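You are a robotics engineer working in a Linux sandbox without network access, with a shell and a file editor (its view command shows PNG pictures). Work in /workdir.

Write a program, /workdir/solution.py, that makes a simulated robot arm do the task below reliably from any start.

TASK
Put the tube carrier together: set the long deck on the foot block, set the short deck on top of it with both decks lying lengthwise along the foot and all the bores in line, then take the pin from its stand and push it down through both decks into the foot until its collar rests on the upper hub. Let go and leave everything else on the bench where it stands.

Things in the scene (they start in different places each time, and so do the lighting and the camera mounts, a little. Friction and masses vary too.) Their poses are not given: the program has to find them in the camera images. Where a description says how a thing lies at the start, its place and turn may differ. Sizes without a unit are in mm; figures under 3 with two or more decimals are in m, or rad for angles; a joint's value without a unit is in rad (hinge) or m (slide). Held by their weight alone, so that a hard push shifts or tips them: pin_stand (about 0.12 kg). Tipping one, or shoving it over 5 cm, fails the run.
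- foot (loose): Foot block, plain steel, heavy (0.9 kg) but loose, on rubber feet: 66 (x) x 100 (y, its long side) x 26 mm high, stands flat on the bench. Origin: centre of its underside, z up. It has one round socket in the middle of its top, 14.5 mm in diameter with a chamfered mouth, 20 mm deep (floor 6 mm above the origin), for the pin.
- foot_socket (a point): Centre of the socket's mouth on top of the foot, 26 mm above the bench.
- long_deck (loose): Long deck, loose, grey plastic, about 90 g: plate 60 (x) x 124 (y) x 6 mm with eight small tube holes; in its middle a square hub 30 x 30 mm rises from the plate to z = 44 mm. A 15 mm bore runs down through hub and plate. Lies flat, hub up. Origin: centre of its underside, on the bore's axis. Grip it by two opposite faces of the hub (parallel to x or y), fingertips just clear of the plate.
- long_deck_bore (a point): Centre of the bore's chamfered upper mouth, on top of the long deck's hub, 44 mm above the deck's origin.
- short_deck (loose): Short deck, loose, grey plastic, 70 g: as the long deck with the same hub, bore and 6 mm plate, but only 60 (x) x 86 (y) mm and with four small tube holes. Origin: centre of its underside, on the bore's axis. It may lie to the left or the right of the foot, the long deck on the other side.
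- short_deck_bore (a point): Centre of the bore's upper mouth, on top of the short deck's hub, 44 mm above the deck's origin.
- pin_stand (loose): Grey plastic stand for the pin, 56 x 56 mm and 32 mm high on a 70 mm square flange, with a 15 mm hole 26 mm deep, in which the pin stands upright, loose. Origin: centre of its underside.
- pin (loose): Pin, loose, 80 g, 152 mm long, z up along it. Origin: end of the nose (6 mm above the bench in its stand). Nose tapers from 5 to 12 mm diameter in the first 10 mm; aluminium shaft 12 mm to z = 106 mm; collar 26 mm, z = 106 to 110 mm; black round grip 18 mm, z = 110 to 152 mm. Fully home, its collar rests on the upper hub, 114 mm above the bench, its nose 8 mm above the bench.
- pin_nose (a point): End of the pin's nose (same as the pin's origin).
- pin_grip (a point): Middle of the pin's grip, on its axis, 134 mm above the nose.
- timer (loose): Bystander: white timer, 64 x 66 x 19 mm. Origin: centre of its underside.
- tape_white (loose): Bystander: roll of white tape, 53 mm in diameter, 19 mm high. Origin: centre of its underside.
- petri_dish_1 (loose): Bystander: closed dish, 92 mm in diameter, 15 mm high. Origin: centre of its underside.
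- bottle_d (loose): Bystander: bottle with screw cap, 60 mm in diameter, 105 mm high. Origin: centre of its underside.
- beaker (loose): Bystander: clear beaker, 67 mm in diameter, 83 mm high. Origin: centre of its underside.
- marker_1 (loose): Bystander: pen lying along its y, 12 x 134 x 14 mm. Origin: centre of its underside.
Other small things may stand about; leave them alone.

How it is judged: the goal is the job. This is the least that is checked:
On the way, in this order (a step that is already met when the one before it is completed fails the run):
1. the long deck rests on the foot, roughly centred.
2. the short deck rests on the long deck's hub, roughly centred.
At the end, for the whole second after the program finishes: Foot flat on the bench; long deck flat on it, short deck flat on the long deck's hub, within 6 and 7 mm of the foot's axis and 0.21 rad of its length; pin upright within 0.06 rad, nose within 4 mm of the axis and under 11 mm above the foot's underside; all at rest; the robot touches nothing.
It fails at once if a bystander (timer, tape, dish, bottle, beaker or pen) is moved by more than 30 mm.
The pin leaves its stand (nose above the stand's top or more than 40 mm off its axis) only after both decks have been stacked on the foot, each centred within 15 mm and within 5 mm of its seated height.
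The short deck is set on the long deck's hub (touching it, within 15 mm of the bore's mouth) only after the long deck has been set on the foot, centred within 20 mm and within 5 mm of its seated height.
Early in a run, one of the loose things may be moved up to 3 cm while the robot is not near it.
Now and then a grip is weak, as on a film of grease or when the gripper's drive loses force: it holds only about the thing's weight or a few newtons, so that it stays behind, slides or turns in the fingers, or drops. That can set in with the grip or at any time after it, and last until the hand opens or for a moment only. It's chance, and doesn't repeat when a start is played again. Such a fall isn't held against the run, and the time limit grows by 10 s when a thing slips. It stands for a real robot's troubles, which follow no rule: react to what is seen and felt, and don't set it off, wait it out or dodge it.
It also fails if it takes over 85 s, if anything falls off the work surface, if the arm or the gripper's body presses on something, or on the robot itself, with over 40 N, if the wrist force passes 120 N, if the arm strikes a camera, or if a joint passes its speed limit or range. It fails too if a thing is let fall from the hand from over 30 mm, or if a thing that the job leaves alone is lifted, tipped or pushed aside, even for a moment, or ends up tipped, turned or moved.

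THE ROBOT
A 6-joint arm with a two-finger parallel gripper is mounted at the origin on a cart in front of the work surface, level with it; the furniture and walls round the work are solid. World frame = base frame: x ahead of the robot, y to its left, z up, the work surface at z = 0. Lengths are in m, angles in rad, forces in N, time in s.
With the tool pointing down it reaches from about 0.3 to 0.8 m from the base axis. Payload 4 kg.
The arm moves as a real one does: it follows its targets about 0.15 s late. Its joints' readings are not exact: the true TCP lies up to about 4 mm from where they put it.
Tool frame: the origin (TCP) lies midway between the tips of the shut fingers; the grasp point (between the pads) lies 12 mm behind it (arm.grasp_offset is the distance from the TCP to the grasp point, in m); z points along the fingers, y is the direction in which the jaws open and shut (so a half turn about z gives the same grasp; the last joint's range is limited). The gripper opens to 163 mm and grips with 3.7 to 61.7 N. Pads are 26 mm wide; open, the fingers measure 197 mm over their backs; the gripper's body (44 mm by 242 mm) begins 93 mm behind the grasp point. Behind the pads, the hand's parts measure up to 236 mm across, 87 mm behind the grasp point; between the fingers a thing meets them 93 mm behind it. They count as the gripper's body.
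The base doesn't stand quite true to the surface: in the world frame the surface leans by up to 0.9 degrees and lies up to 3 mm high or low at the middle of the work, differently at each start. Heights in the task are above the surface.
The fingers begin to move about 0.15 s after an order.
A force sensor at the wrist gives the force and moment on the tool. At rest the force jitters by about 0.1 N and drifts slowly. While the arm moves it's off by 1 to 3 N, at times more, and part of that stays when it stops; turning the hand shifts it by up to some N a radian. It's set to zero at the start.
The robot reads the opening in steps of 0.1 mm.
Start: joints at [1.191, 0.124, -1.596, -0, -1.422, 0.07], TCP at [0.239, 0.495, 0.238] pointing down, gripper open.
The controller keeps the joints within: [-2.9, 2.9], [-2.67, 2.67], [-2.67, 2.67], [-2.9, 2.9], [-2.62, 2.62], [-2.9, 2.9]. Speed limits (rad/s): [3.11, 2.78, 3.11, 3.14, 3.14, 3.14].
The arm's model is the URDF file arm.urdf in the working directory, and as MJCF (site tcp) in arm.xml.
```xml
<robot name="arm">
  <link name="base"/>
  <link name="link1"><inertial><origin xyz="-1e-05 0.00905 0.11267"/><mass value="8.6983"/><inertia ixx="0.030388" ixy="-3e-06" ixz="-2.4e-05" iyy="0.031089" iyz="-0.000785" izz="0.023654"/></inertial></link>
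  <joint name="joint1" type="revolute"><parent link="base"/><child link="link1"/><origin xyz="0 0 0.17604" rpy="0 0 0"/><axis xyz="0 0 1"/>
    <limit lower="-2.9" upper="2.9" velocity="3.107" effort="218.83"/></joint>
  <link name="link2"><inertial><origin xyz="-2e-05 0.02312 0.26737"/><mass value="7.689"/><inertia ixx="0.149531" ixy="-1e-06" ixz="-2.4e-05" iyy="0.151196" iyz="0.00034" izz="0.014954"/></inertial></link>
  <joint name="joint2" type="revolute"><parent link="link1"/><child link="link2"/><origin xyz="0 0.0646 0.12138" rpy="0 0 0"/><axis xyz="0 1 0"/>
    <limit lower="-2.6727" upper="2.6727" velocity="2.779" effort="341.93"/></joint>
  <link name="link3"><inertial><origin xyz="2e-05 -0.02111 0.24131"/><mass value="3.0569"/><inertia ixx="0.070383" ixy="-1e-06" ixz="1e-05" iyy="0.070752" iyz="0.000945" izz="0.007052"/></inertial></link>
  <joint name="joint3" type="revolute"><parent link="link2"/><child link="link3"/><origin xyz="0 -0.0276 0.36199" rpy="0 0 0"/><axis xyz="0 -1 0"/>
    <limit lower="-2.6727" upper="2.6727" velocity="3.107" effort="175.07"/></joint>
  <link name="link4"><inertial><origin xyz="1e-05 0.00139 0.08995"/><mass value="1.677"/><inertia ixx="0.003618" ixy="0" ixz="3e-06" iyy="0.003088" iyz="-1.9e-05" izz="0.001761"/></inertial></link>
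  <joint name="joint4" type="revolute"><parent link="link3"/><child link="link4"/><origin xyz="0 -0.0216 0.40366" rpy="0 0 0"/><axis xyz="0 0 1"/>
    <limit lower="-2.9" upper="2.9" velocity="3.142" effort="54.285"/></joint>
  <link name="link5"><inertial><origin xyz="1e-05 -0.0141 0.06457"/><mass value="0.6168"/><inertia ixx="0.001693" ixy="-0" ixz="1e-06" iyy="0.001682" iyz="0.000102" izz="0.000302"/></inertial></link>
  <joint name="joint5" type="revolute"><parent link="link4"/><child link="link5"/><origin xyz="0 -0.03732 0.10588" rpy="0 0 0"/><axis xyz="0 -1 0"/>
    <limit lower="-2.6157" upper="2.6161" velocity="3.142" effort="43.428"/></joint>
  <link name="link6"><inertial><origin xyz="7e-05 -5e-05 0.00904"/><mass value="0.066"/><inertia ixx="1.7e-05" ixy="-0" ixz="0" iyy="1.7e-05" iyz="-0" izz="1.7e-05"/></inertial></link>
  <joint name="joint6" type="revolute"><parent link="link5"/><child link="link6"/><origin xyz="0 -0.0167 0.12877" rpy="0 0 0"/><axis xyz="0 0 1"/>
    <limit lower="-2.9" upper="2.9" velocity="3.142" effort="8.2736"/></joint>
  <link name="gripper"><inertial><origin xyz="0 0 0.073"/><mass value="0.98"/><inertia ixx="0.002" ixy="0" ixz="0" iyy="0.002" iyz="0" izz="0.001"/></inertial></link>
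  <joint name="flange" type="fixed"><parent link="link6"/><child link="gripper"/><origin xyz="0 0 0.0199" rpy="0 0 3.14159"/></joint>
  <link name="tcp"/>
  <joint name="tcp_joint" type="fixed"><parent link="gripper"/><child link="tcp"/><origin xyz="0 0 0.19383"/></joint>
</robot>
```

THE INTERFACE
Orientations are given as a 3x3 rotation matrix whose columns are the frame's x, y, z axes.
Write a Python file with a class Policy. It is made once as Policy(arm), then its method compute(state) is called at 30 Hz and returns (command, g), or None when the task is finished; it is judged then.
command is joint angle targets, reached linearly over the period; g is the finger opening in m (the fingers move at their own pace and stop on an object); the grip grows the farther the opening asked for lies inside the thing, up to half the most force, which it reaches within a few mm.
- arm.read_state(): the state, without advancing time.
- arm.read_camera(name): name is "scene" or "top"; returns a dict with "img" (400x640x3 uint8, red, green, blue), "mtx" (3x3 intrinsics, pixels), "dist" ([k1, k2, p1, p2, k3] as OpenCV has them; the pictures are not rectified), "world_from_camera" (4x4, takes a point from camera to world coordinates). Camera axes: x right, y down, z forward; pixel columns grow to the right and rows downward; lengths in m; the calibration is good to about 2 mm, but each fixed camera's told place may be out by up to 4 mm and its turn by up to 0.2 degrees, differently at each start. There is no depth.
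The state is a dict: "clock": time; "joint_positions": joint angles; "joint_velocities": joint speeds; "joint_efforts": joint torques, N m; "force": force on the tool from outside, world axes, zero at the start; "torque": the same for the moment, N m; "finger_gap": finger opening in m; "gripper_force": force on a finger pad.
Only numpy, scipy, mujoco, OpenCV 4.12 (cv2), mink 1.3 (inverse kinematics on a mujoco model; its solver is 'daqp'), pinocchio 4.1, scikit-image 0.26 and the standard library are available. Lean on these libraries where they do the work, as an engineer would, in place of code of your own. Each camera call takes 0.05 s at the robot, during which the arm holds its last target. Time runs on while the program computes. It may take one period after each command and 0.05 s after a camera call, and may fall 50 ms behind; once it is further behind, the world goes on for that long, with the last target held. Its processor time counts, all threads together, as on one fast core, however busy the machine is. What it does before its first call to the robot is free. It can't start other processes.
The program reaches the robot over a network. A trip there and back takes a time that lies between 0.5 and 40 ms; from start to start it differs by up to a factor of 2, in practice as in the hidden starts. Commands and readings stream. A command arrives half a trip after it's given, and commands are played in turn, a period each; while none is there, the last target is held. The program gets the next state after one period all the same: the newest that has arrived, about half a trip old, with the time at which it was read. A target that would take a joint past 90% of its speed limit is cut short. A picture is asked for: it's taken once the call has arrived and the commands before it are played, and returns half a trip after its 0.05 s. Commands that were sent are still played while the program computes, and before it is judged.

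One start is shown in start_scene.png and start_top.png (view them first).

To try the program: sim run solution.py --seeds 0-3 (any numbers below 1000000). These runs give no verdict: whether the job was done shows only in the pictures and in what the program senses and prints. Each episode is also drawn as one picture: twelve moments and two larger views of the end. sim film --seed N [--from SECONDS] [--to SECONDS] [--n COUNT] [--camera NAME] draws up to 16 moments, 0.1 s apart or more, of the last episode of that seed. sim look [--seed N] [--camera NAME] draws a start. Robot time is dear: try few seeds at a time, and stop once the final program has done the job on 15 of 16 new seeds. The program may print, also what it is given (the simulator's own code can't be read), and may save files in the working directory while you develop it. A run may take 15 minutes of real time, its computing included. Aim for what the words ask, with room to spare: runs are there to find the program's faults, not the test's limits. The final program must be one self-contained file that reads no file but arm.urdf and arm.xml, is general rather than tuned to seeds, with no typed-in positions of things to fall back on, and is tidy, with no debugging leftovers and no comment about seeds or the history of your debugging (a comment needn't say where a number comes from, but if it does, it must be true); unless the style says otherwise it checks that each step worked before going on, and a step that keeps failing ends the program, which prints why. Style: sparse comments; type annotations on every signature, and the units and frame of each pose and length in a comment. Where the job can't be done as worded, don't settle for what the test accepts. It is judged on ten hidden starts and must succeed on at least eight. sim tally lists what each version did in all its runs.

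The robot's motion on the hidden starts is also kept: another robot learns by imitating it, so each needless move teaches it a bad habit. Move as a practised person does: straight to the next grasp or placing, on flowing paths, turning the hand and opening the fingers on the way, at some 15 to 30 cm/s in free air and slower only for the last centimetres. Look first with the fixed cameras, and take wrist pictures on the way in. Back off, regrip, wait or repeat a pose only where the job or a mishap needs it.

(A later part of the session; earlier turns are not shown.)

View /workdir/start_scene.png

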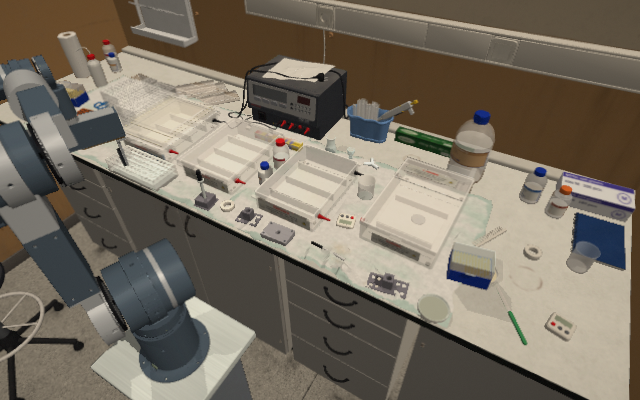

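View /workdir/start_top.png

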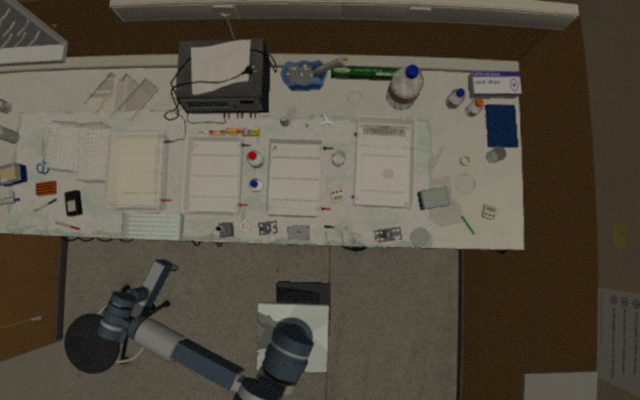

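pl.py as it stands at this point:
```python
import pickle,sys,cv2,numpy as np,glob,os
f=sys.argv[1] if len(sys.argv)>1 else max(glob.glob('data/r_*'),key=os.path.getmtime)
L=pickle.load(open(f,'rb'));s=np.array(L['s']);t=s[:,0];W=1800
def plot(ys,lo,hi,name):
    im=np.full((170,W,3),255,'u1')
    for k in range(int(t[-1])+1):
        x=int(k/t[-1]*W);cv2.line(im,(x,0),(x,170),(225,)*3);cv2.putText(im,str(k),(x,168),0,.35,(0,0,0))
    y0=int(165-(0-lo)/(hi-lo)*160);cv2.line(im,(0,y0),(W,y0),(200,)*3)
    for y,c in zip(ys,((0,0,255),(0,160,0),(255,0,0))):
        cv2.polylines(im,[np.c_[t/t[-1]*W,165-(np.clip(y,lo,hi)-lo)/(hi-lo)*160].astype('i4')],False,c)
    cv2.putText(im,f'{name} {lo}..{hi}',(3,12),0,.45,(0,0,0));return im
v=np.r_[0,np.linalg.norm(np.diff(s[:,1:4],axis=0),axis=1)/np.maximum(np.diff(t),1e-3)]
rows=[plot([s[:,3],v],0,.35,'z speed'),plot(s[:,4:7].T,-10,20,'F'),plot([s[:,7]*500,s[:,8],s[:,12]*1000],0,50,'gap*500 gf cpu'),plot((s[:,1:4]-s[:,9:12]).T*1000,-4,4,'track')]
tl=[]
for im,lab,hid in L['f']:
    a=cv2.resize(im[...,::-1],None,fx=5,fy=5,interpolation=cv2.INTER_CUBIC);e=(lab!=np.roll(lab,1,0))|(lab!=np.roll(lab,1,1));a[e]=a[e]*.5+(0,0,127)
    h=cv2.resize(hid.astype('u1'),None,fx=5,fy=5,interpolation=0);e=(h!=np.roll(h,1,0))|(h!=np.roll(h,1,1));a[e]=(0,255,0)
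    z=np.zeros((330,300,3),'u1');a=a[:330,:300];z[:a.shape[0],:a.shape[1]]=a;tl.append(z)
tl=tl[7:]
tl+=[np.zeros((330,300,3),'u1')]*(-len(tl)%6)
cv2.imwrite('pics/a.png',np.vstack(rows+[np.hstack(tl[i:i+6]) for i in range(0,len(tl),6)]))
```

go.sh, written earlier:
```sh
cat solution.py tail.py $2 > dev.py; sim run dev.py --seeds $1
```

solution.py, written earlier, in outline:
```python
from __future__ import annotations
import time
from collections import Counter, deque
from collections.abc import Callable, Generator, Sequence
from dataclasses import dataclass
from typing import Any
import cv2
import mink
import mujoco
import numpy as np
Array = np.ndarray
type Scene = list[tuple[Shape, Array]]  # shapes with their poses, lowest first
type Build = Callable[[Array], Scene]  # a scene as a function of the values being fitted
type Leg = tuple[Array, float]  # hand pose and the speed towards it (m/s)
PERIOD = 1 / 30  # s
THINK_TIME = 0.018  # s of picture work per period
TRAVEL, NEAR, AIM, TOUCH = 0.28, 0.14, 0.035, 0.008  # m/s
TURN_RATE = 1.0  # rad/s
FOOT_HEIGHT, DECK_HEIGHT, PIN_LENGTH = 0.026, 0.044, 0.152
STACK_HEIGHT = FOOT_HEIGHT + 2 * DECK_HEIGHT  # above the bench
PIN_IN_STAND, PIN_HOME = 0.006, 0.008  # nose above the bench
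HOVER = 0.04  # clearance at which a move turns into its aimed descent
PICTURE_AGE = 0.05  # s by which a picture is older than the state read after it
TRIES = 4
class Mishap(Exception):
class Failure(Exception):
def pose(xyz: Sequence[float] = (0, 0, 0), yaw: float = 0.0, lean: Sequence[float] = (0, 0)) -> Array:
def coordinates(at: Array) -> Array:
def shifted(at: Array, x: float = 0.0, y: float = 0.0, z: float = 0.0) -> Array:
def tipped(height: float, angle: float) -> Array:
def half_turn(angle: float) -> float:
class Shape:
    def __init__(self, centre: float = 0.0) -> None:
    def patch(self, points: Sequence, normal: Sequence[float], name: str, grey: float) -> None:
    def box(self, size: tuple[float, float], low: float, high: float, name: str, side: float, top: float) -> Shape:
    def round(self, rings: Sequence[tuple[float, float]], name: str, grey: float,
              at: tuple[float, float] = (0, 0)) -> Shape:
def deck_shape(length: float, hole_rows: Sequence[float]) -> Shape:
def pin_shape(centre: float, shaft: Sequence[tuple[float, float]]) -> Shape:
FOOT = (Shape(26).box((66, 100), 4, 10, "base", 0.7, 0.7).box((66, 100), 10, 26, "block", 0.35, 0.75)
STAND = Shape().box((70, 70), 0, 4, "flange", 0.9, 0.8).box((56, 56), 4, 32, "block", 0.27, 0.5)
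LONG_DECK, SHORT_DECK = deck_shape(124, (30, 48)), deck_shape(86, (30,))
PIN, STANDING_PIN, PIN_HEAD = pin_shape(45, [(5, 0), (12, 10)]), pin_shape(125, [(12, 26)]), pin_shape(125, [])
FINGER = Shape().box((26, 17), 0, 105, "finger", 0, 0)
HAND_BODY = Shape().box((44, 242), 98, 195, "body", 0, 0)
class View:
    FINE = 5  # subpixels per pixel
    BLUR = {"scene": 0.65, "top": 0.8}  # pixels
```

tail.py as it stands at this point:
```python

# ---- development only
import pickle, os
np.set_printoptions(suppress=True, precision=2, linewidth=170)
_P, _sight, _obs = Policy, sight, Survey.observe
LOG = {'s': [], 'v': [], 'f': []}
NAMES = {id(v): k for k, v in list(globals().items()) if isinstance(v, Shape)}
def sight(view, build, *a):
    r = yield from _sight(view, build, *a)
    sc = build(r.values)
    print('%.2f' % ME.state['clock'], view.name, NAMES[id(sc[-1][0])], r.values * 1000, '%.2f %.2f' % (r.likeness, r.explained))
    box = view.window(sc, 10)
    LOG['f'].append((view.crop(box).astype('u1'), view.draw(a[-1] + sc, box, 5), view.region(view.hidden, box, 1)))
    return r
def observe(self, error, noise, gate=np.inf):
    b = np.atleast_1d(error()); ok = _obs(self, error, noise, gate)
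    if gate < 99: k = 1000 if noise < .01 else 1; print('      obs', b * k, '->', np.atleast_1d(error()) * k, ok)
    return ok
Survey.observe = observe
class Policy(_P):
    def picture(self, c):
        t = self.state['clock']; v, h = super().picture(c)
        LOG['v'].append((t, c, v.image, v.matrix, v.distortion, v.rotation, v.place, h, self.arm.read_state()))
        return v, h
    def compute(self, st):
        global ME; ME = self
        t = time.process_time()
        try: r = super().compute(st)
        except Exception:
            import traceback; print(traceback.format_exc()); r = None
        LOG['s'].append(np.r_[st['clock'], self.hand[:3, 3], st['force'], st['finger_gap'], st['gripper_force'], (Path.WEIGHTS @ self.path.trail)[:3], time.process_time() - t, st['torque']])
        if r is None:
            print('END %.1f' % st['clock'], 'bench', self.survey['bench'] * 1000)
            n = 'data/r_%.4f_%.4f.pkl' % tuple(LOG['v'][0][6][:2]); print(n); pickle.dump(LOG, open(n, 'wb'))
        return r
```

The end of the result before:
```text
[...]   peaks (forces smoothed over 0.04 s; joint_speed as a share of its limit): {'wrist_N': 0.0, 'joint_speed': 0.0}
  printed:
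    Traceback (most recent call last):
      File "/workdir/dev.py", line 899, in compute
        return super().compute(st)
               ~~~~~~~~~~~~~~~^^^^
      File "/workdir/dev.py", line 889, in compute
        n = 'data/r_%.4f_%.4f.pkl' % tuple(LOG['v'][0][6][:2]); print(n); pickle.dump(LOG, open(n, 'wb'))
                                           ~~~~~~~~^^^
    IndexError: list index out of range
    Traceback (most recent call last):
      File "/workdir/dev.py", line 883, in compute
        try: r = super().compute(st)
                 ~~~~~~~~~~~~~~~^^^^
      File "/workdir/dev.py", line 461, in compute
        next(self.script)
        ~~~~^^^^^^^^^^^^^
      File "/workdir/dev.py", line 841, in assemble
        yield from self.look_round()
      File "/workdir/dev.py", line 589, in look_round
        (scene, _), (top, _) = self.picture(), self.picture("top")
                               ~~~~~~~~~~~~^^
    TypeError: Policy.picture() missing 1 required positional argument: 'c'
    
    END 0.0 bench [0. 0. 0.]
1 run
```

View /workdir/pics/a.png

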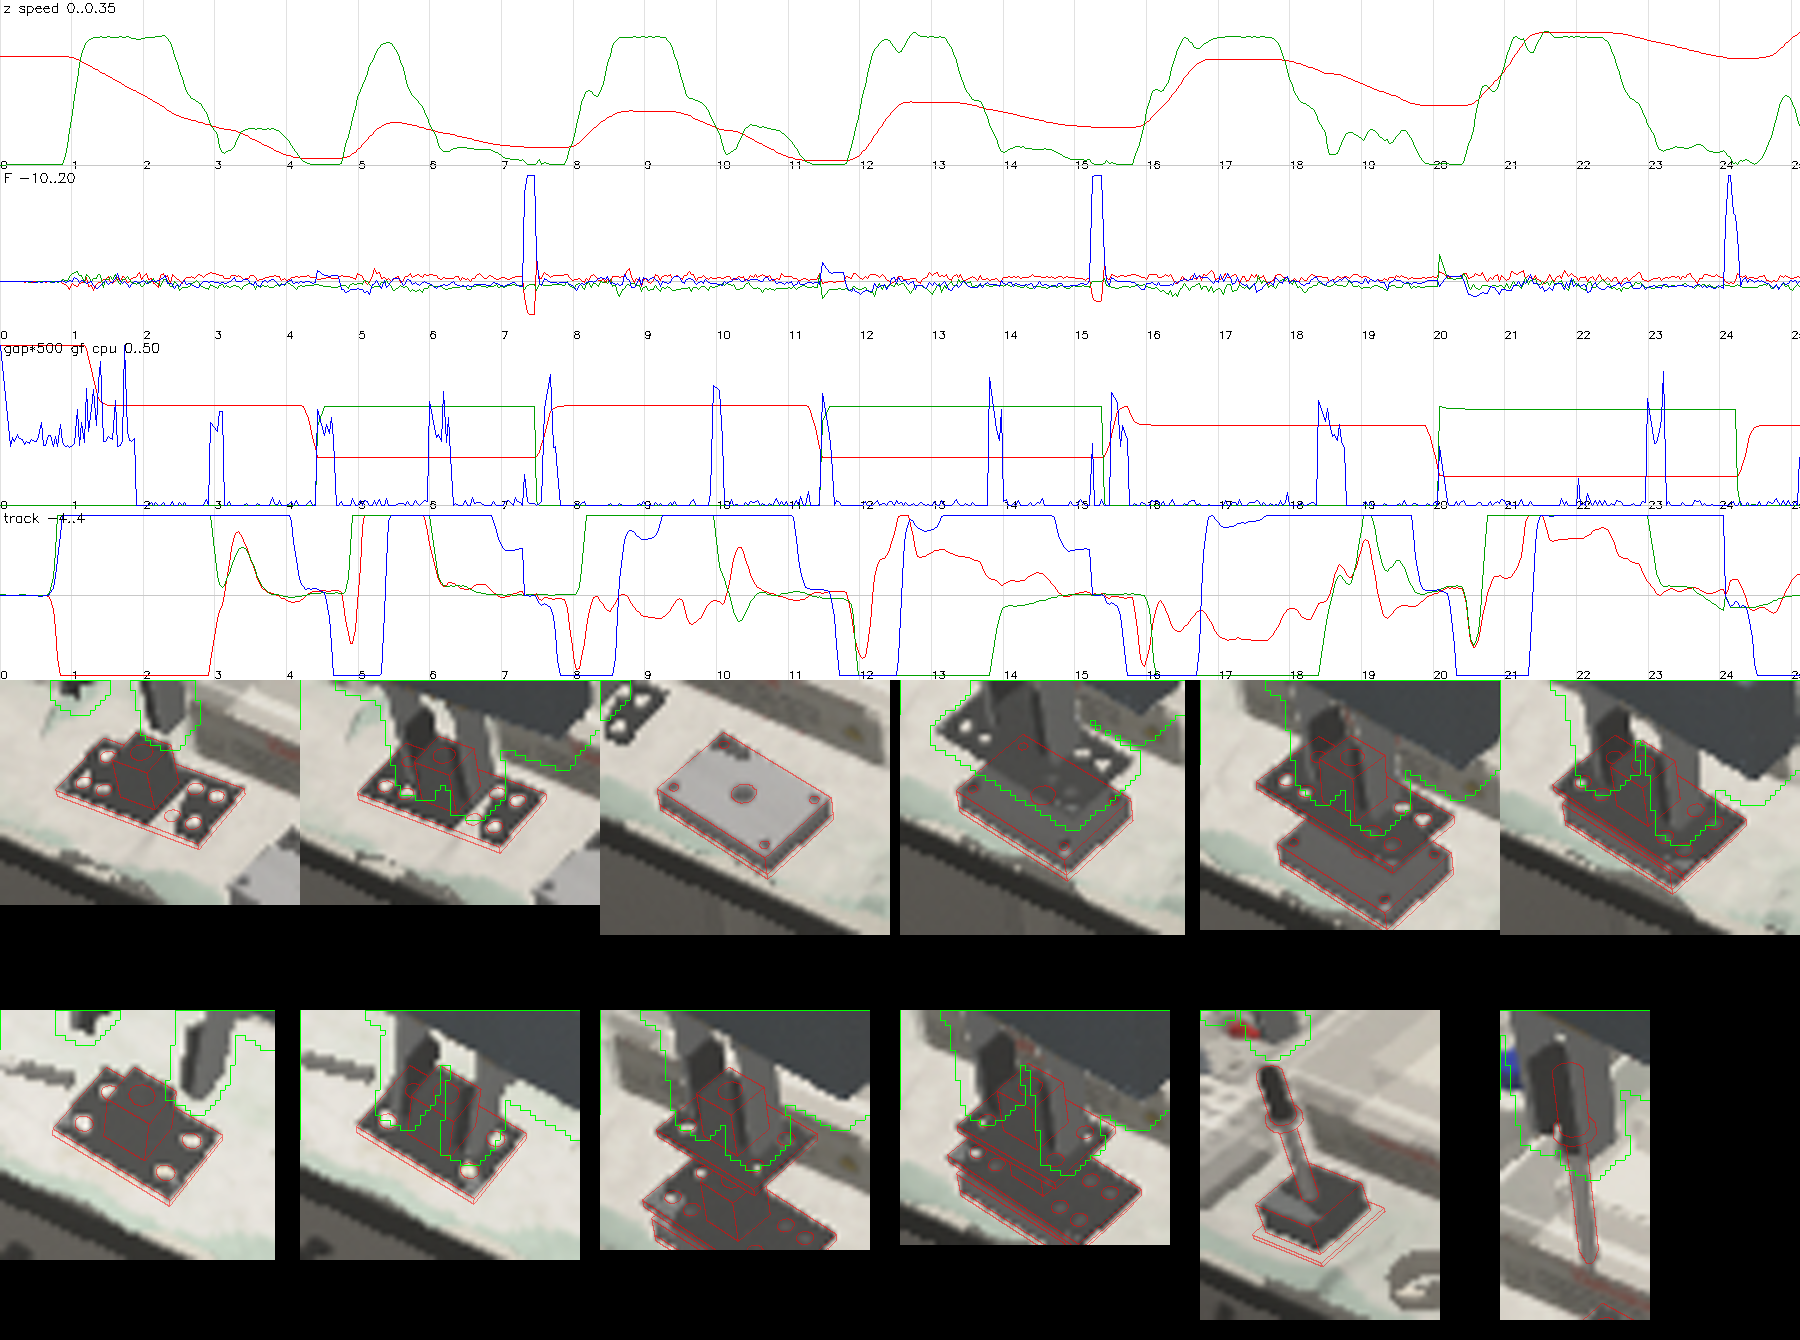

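```bash
cd /workdir; sed -i "s/def picture(self, c):/def picture(self, c='scene'):/; s/h, self.arm.read_state()))/h, self.arm.read_state(), self.held and self.survey.as_seen(v, np.eye(4) @ h @ self.in_hand()) @ np.linalg.inv(self.in_hand()), self.held and self.in_hand()))/" tail.py; sh go.sh 0-0 x1.py; python pl.py
```

View /workdir/pics/a.png

```text
seed 0: ran (18.74 s)
  peaks (forces smoothed over 0.04 s; joint_speed as a share of its limit): {'wrist_N': 20.84, 'joint_speed': 0.18}
  printed:
    1.18 scene LONG_DECK [-0.59  1.64 41.53] 0.90 0.85
    1.24 top LONG_DECK [ 1.36 -4.31 -9.52] 0.86 0.81
          obs [-0.95  0.29] -> [-0.04  0.02] True
    1.38 scene SHORT_DECK [ -0.53   0.   149.87] 0.92 0.92
    1.41 top SHORT_DECK [ 3.83  4.93 10.6 ] 0.95 0.89
          obs [1.1  0.85] -> [0.19 0.03] True
    1.68 scene STANDING_PIN [ -6.03 -10.5   12.3   28.7   -8.71] 0.87 0.75
    1.74 top STANDING_PIN [-1.86 -1.48  8.05 32.91 -0.03] 0.90 0.83
          obs [-0.45 -0.18] -> [-0.08 -0.  ] True
    1.84 scene FOOT [ -1.09  -0.94 149.86] 0.82 0.85
    3.20 scene LONG_DECK [-0.25  0.07 -0.37] 0.88 0.85
    4.72 scene LONG_DECK [-0.23  2.5  29.93] 0.82 0.81
          obs [0.59 0.19] -> [0.02 0.  ] True
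    4.83 scene FOOT [ 0.03  0.04 -2.07] 0.86 0.80
    6.46 scene FOOT [-1.36 -0.91  2.5 ] 0.76 0.88
    6.62 scene LONG_DECK [ 2.09  0.71 84.24] 0.83 0.85
          obs [-0.17  0.48] -> [-0.05  0.18] True
          obs [-0.64] -> [-0.2] True
    8.08 scene LONG_DECK [  0.29  -0.09 -22.62] 0.85 0.93
    10.54 scene SHORT_DECK [ 0.07  0.05 -0.28] 0.92 0.94
    11.97 scene SHORT_DECK [-0.68 -2.89 13.58] 0.93 0.92
          obs [-0.77 -0.52] -> [-0.07 -0.06] True
    14.69 scene SHORT_DECK [  4.41   1.61 -57.54] 0.72 0.90
          obs [-0.34  1.03] -> [-0.06  0.23] True
          obs [-0.57] -> [-0.2] True
    16.38 scene SHORT_DECK [ 3.66  0.54 62.22] 0.77 0.88
    Trying again: the short deck isn't in its place
    Stopped: no recovery
    END 17.4 bench [ 2.83 -0.51  7.26]
    data/r_-0.2406_-0.6212.pkl
seed 0 drawn, picture: /workdir/pics/film_11_0.png
1 run
```

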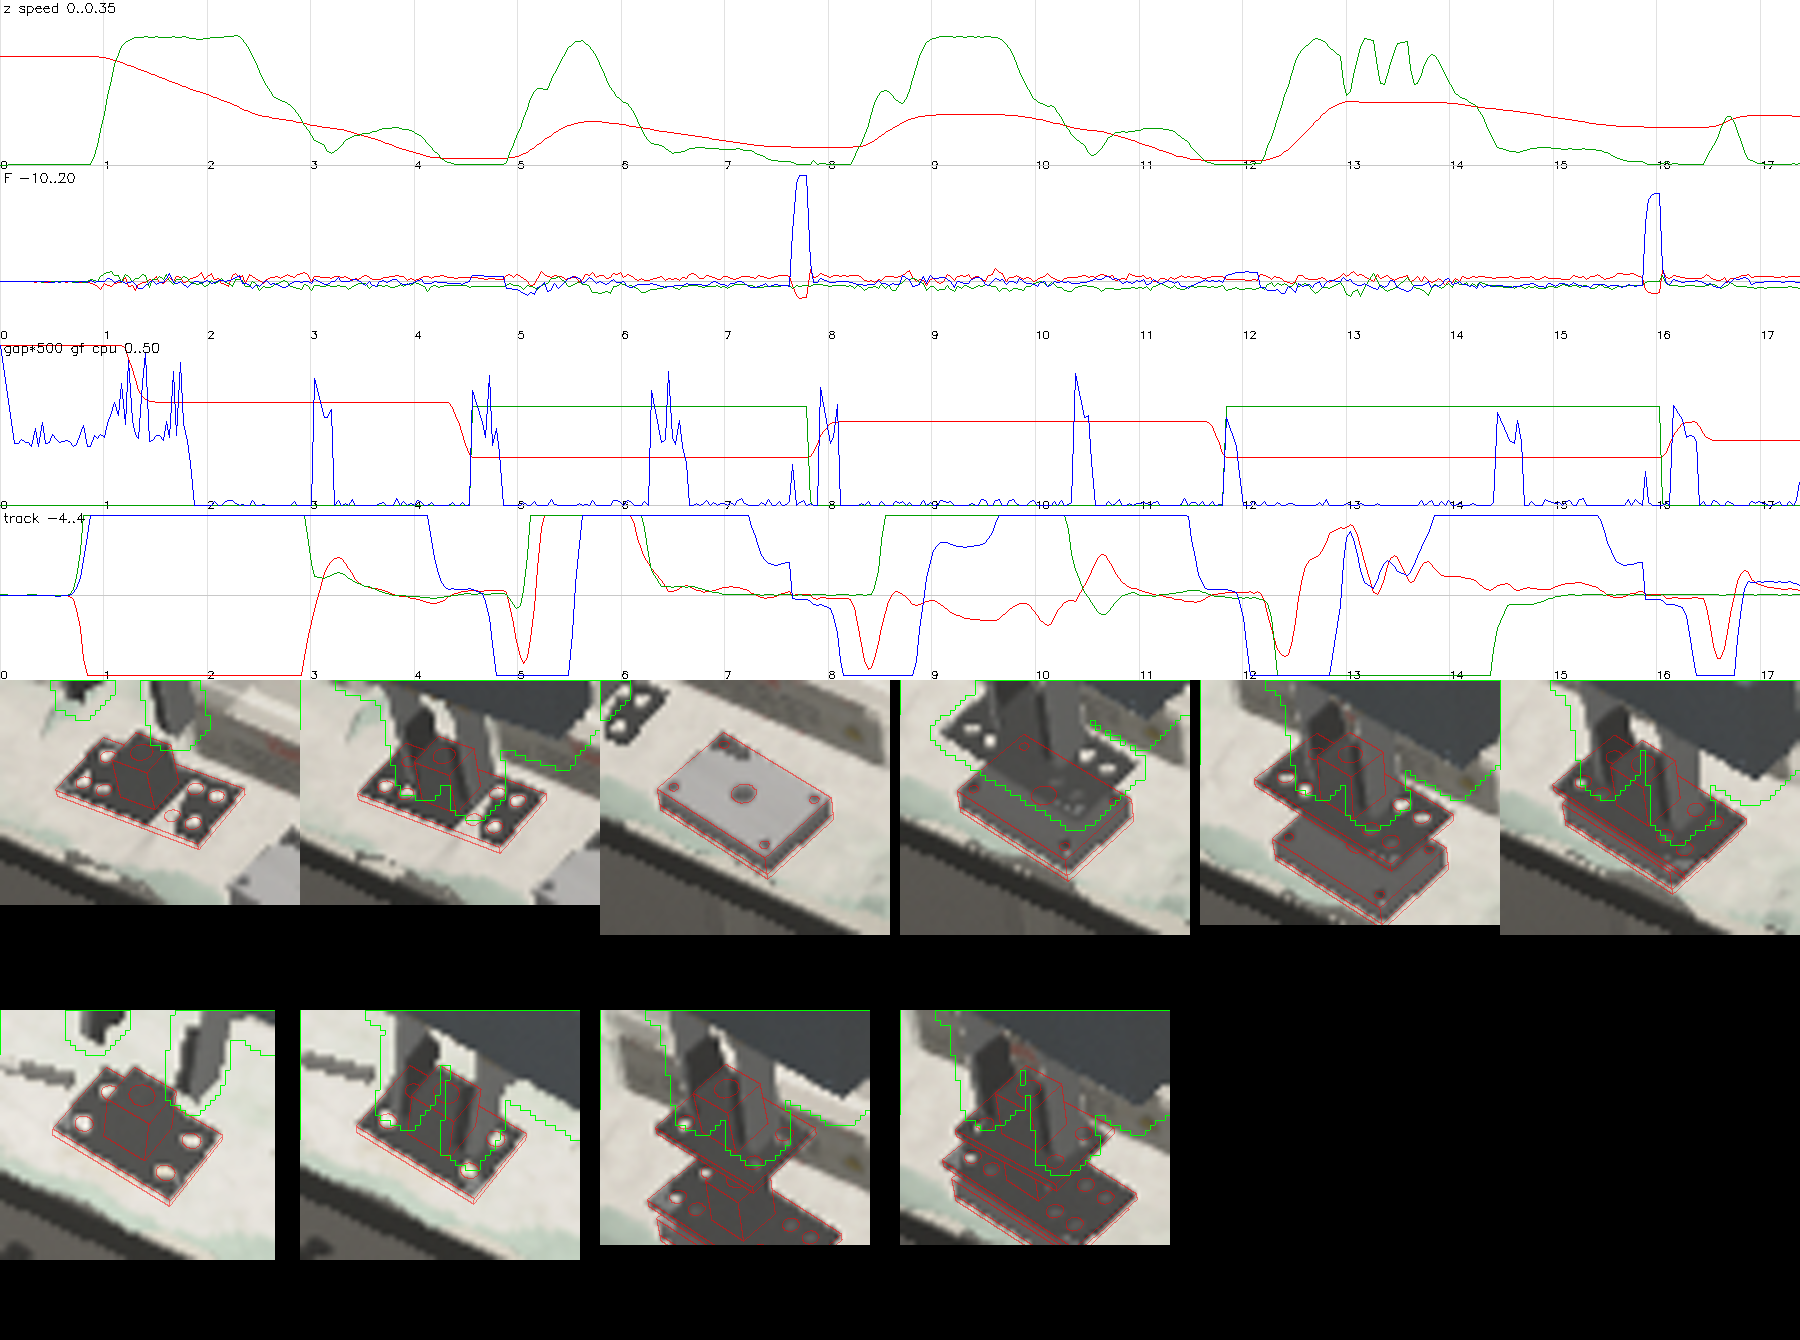

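```bash
cd /workdir; cat > t4.py <<'E'
import os;os.environ['OPENBLAS_NUM_THREADS']='1'
import pickle,sys
from solution import *
np.set_printoptions(suppress=True,precision=2,linewidth=170)
def run(g):
    try:
        while True: next(g)
    except StopIteration as e: return e.value
def mk(v):
    T=np.eye(4);T[:3,:3]=v[5];T[:3,3]=v[6];return View(v[1],dict(img=v[2],mtx=v[3],dist=v[4],world_from_camera=T))
def lifted(length,rows):
    shape = Shape(15).box((60, length), 0, 6, "deck", 0.27, 0.5)
    for row in rows: shape.round([(11, 6)], "hole", 0.7, (15, row))
    return shape.box((30, 30), 6, 44, "deck", 0.27, 0.5).round([(15.5, 44)], "bore", 0.3)
if __name__=='__main__':
  L=pickle.load(open('data/r_-0.2406_-0.6212.pkl','rb'));o=[]
  for v in L['v']:
    if v[9] is None: continue
    V=mk(v);h=v[9];V.hidden=[(FINGER,h@pose((0,y,0))) for y in(.0235,-.0235)]+[(HAND_BODY,h)]
    K=Kinematics();vel=(K.hand(v[8]['joint_positions']+.01*v[8]['joint_velocities'])-K.hand(v[8]['joint_positions']))[:3,3]*100
    for sh in ((SHORT_DECK,lifted(86,(30,))) if v[0]>9 else (LONG_DECK,lifted(124,(30,48)))):
        b=lambda p:[(sh,shifted(h@v[10],*p[:2]))]
        r=run(sight(V,b,[()],[],8,[]));print(round(v[0],2),vel*1000,r.values*1000,r.likeness,r.explained)
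    box=V.window(b(r.values),20);box[2:]=60
    a=cv2.resize(V.crop(box),None,fx=7,fy=7,interpolation=cv2.INTER_NEAREST);c=a.copy()
    lab=V.draw(b(r.values)+V.hidden,box,7);e=(lab!=np.roll(lab,1,0))|(lab!=np.roll(lab,1,1));c[e]=(255,0,0)
    o.append(np.vstack([a,c]))
  cv2.imwrite('pics/b.png',(np.hstack(o)[...,::-1]/255)**.7*255)
E
python t4.py
```

View /workdir/pics/b.png

```text
6.29 [ -6.55  -4.   -44.14] [2.62 0.88] 0.6169124841690063 0.7211456431668564
6.29 [ -6.55  -4.   -44.14] [2.96 1.  ] 0.5982055068016052 0.7372654009741948
12.81 [ -1.86 209.78 112.57] [-3.06 -2.71] 0.9001819491386414 0.9064056217309395
12.81 [ -1.86 209.78 112.57] [ 0.49 -2.92] 0.8857982754707336 0.8429620993025787
13.14 [-17.12 276.12  -0.95] [-0.08 -0.15] 0.9108174443244934 0.8806169224960473
13.14 [-17.12 276.12  -0.95] [ 3.18 -0.25] 0.9023891091346741 0.8509369526655336
13.47 [-17.75 274.09  -2.62] [2.97 1.43] 0.8739356994628906 0.8648939292202363
13.47 [-17.75 274.09  -2.62] [4.02 1.59] 0.8532106876373291 0.8564948277678786
14.46 [ -0.56   6.88 -32.96] [4.52 0.87] 0.5371226072311401 0.7827965996084707
14.46 [ -0.56   6.88 -32.96] [4.3  0.93] 0.5474274158477783 0.7797228009161346
[ WARN:0@1.551] global loadsave.cpp:1063 imwrite_ Unsupported depth image for selected encoder is fallbacked to CV_8U.
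```

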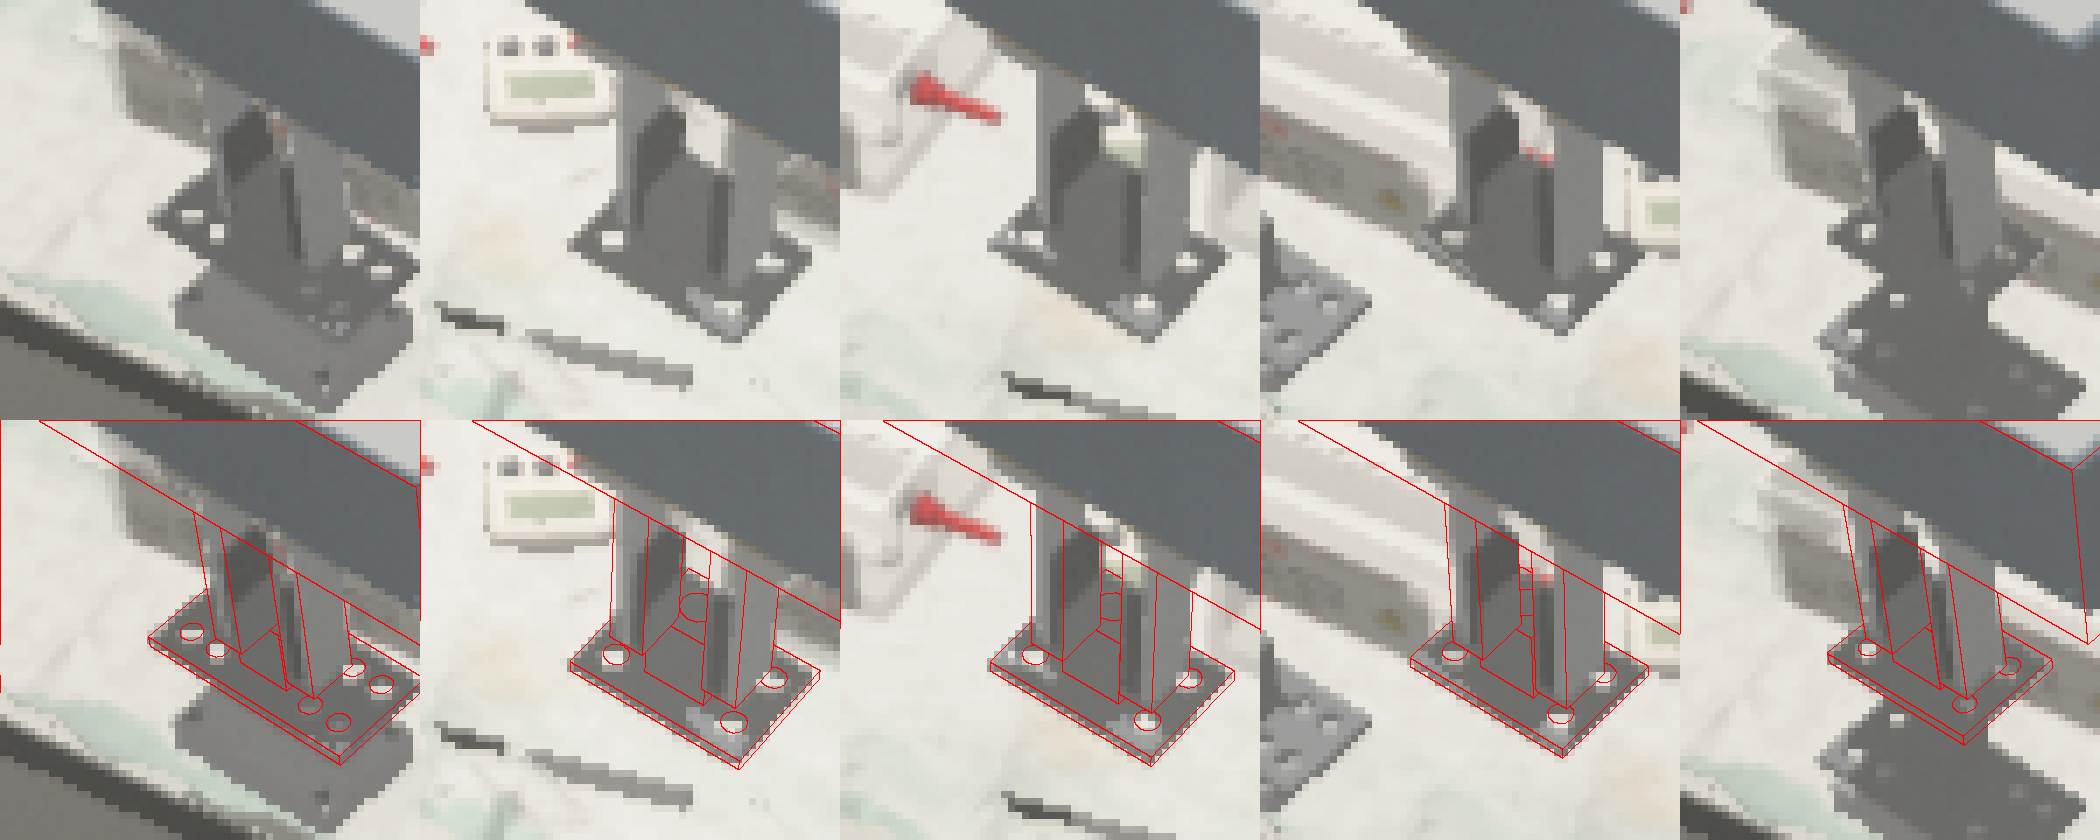

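```bash
cd /workdir; cat > t5.py <<'E'
from t4 import *
def lifted(length,rows,low,hz,hd,w=60):
    shape = Shape(15).box((w, length), low, 6, "deck", 0.27, 0.5)
    for row in rows: shape.round([(hd, hz)], "hole", 0.7, (15, row))
    return shape.box((30, 30), 6, 44, "deck", 0.27, 0.5).round([(15.5, 44)], "bore", 0.3)
L=pickle.load(open('data/r_-0.2406_-0.6212.pkl','rb'));o=[]
F=Shape().box((22,12),3,105,'f',0,0);HB=Shape().box((40,242),108,195,'b',0,0)
for v in L['v']:
    if v[9] is None: continue
    V=mk(v);h=v[9];V.hidden=[(F,h@pose((0,y,0))) for y in(.022,-.022)]+[(HB,h)]
    a=(86,(30,)) if v[0]>9 else (124,(30,48))
    b=lambda p:[(lifted(*a,*p[2:]),shifted(h@v[10],*p[:2]))]
    r,e=run(refine([(V,b,[])],np.array([0,0,1,4,11.]),np.array([.001,.001,1,1,1]),20));print(round(v[0],2),r*[1000,1000,1,1,1],e)
    box=V.window(b(r),8);box[2:]=44
    a=cv2.resize(V.crop(box),None,fx=9,fy=9,interpolation=cv2.INTER_NEAREST);c=a.copy()
    lab=V.draw(b(r)+V.hidden,box,9);e=(lab!=np.roll(lab,1,0))|(lab!=np.roll(lab,1,1));c[e]=(255,0,0)
    o.append(np.vstack([a,c]))
cv2.imwrite('pics/b.png',((np.hstack(o)[...,::-1]/255)**.6*255).astype('u1'))
E
python t5.py
```

View /workdir/pics/b.png

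```text
6.29 [ 0.76 -0.04  3.71  4.15  6.2 ] 0.7380664773526933
Traceback (most recent call last):
  File "/workdir/t5.py", line 16, in <module>
    lab=V.draw(b(r)+V.hidden,box,9);e=(lab!=np.roll(lab,1,0))|(lab!=np.roll(lab,1,1));c[e]=(255,0,0)
               ~^^^
  File "/workdir/t5.py", line 12, in <lambda>
    b=lambda p:[(lifted(*a,*p[2:]),shifted(h@v[10],*p[:2]))]
                 ~~~~~~^^^^^^^^^^^
TypeError: lifted() takes from 5 to 6 positional arguments but 399 were given
```

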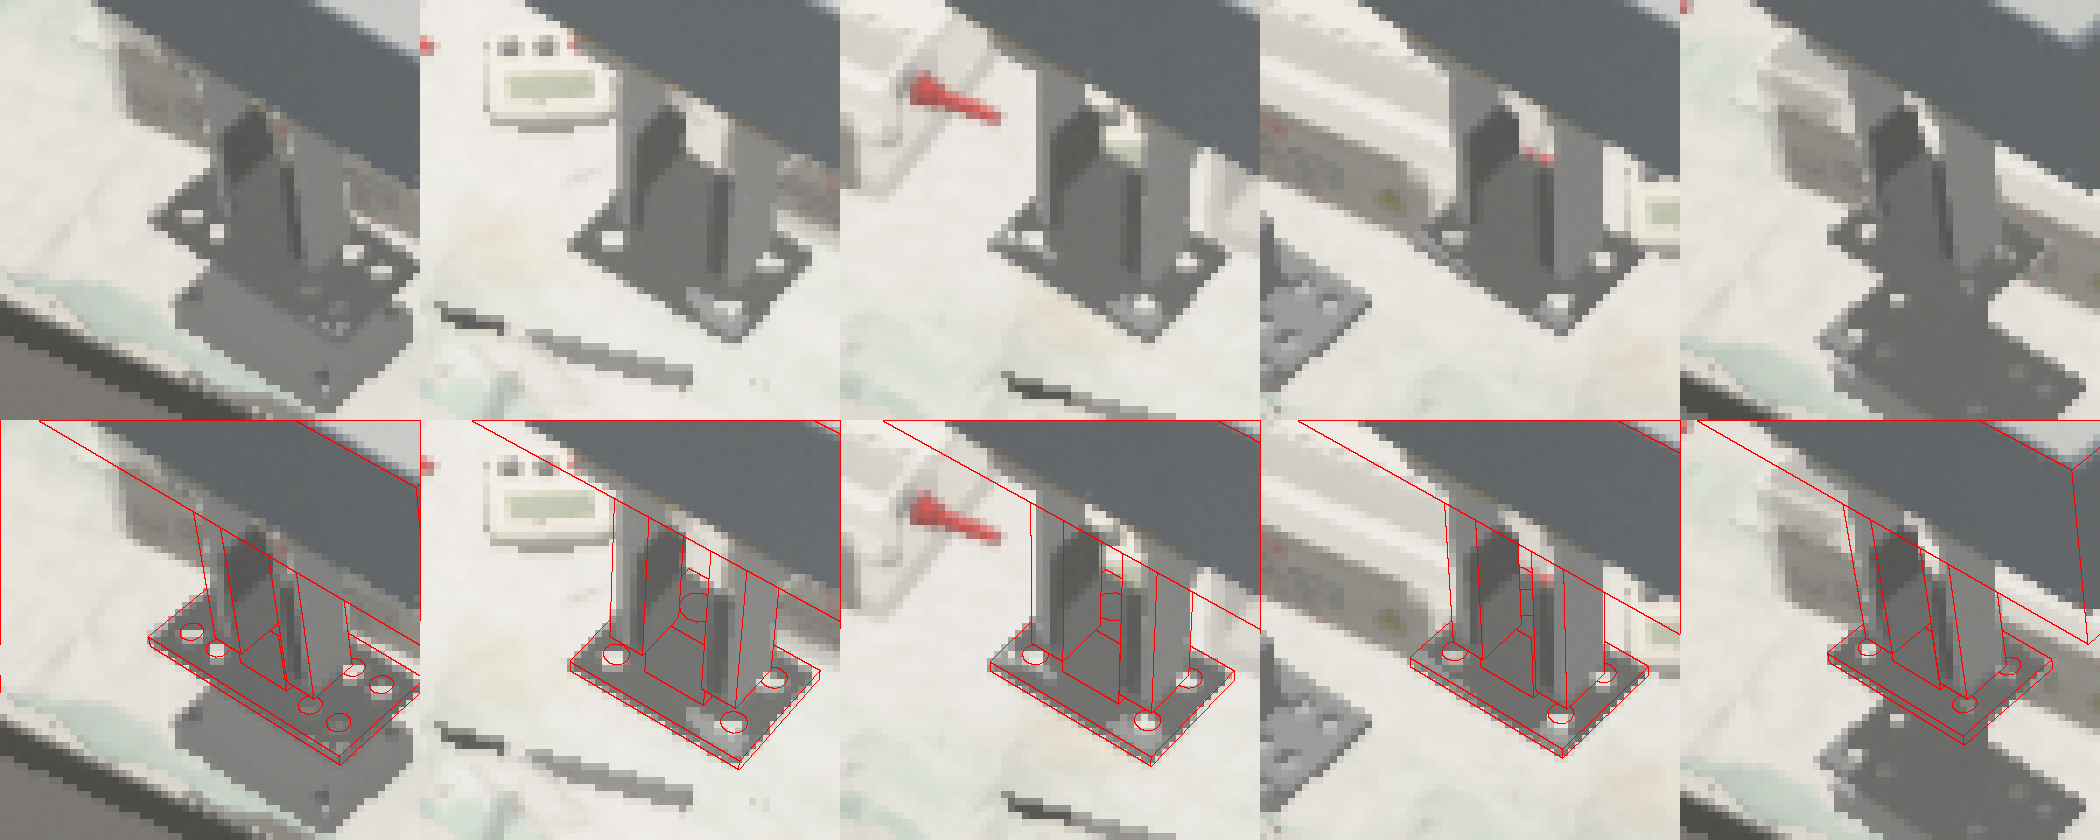

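```bash
cd /workdir; sed -i 's/    a=(86/    A=(86/; s/lifted(\*a,/lifted(*A,/' t5.py; python t5.py
```

View /workdir/pics/b.png

```text
6.29 [ 0.76 -0.04  3.71  4.15  6.2 ] 0.7380664773526933
12.81 [-2.98 -2.85  5.6   5.74 10.32] 0.9142302120797124
13.14 [ 1.07 -0.06  3.79  4.53 11.36] 0.8932309228988767
13.47 [1.38 0.32 3.46 3.82 8.87] 0.8994897278444366
14.46 [ 2.71  0.11  2.47  2.64 10.63] 0.8012364449046931
```

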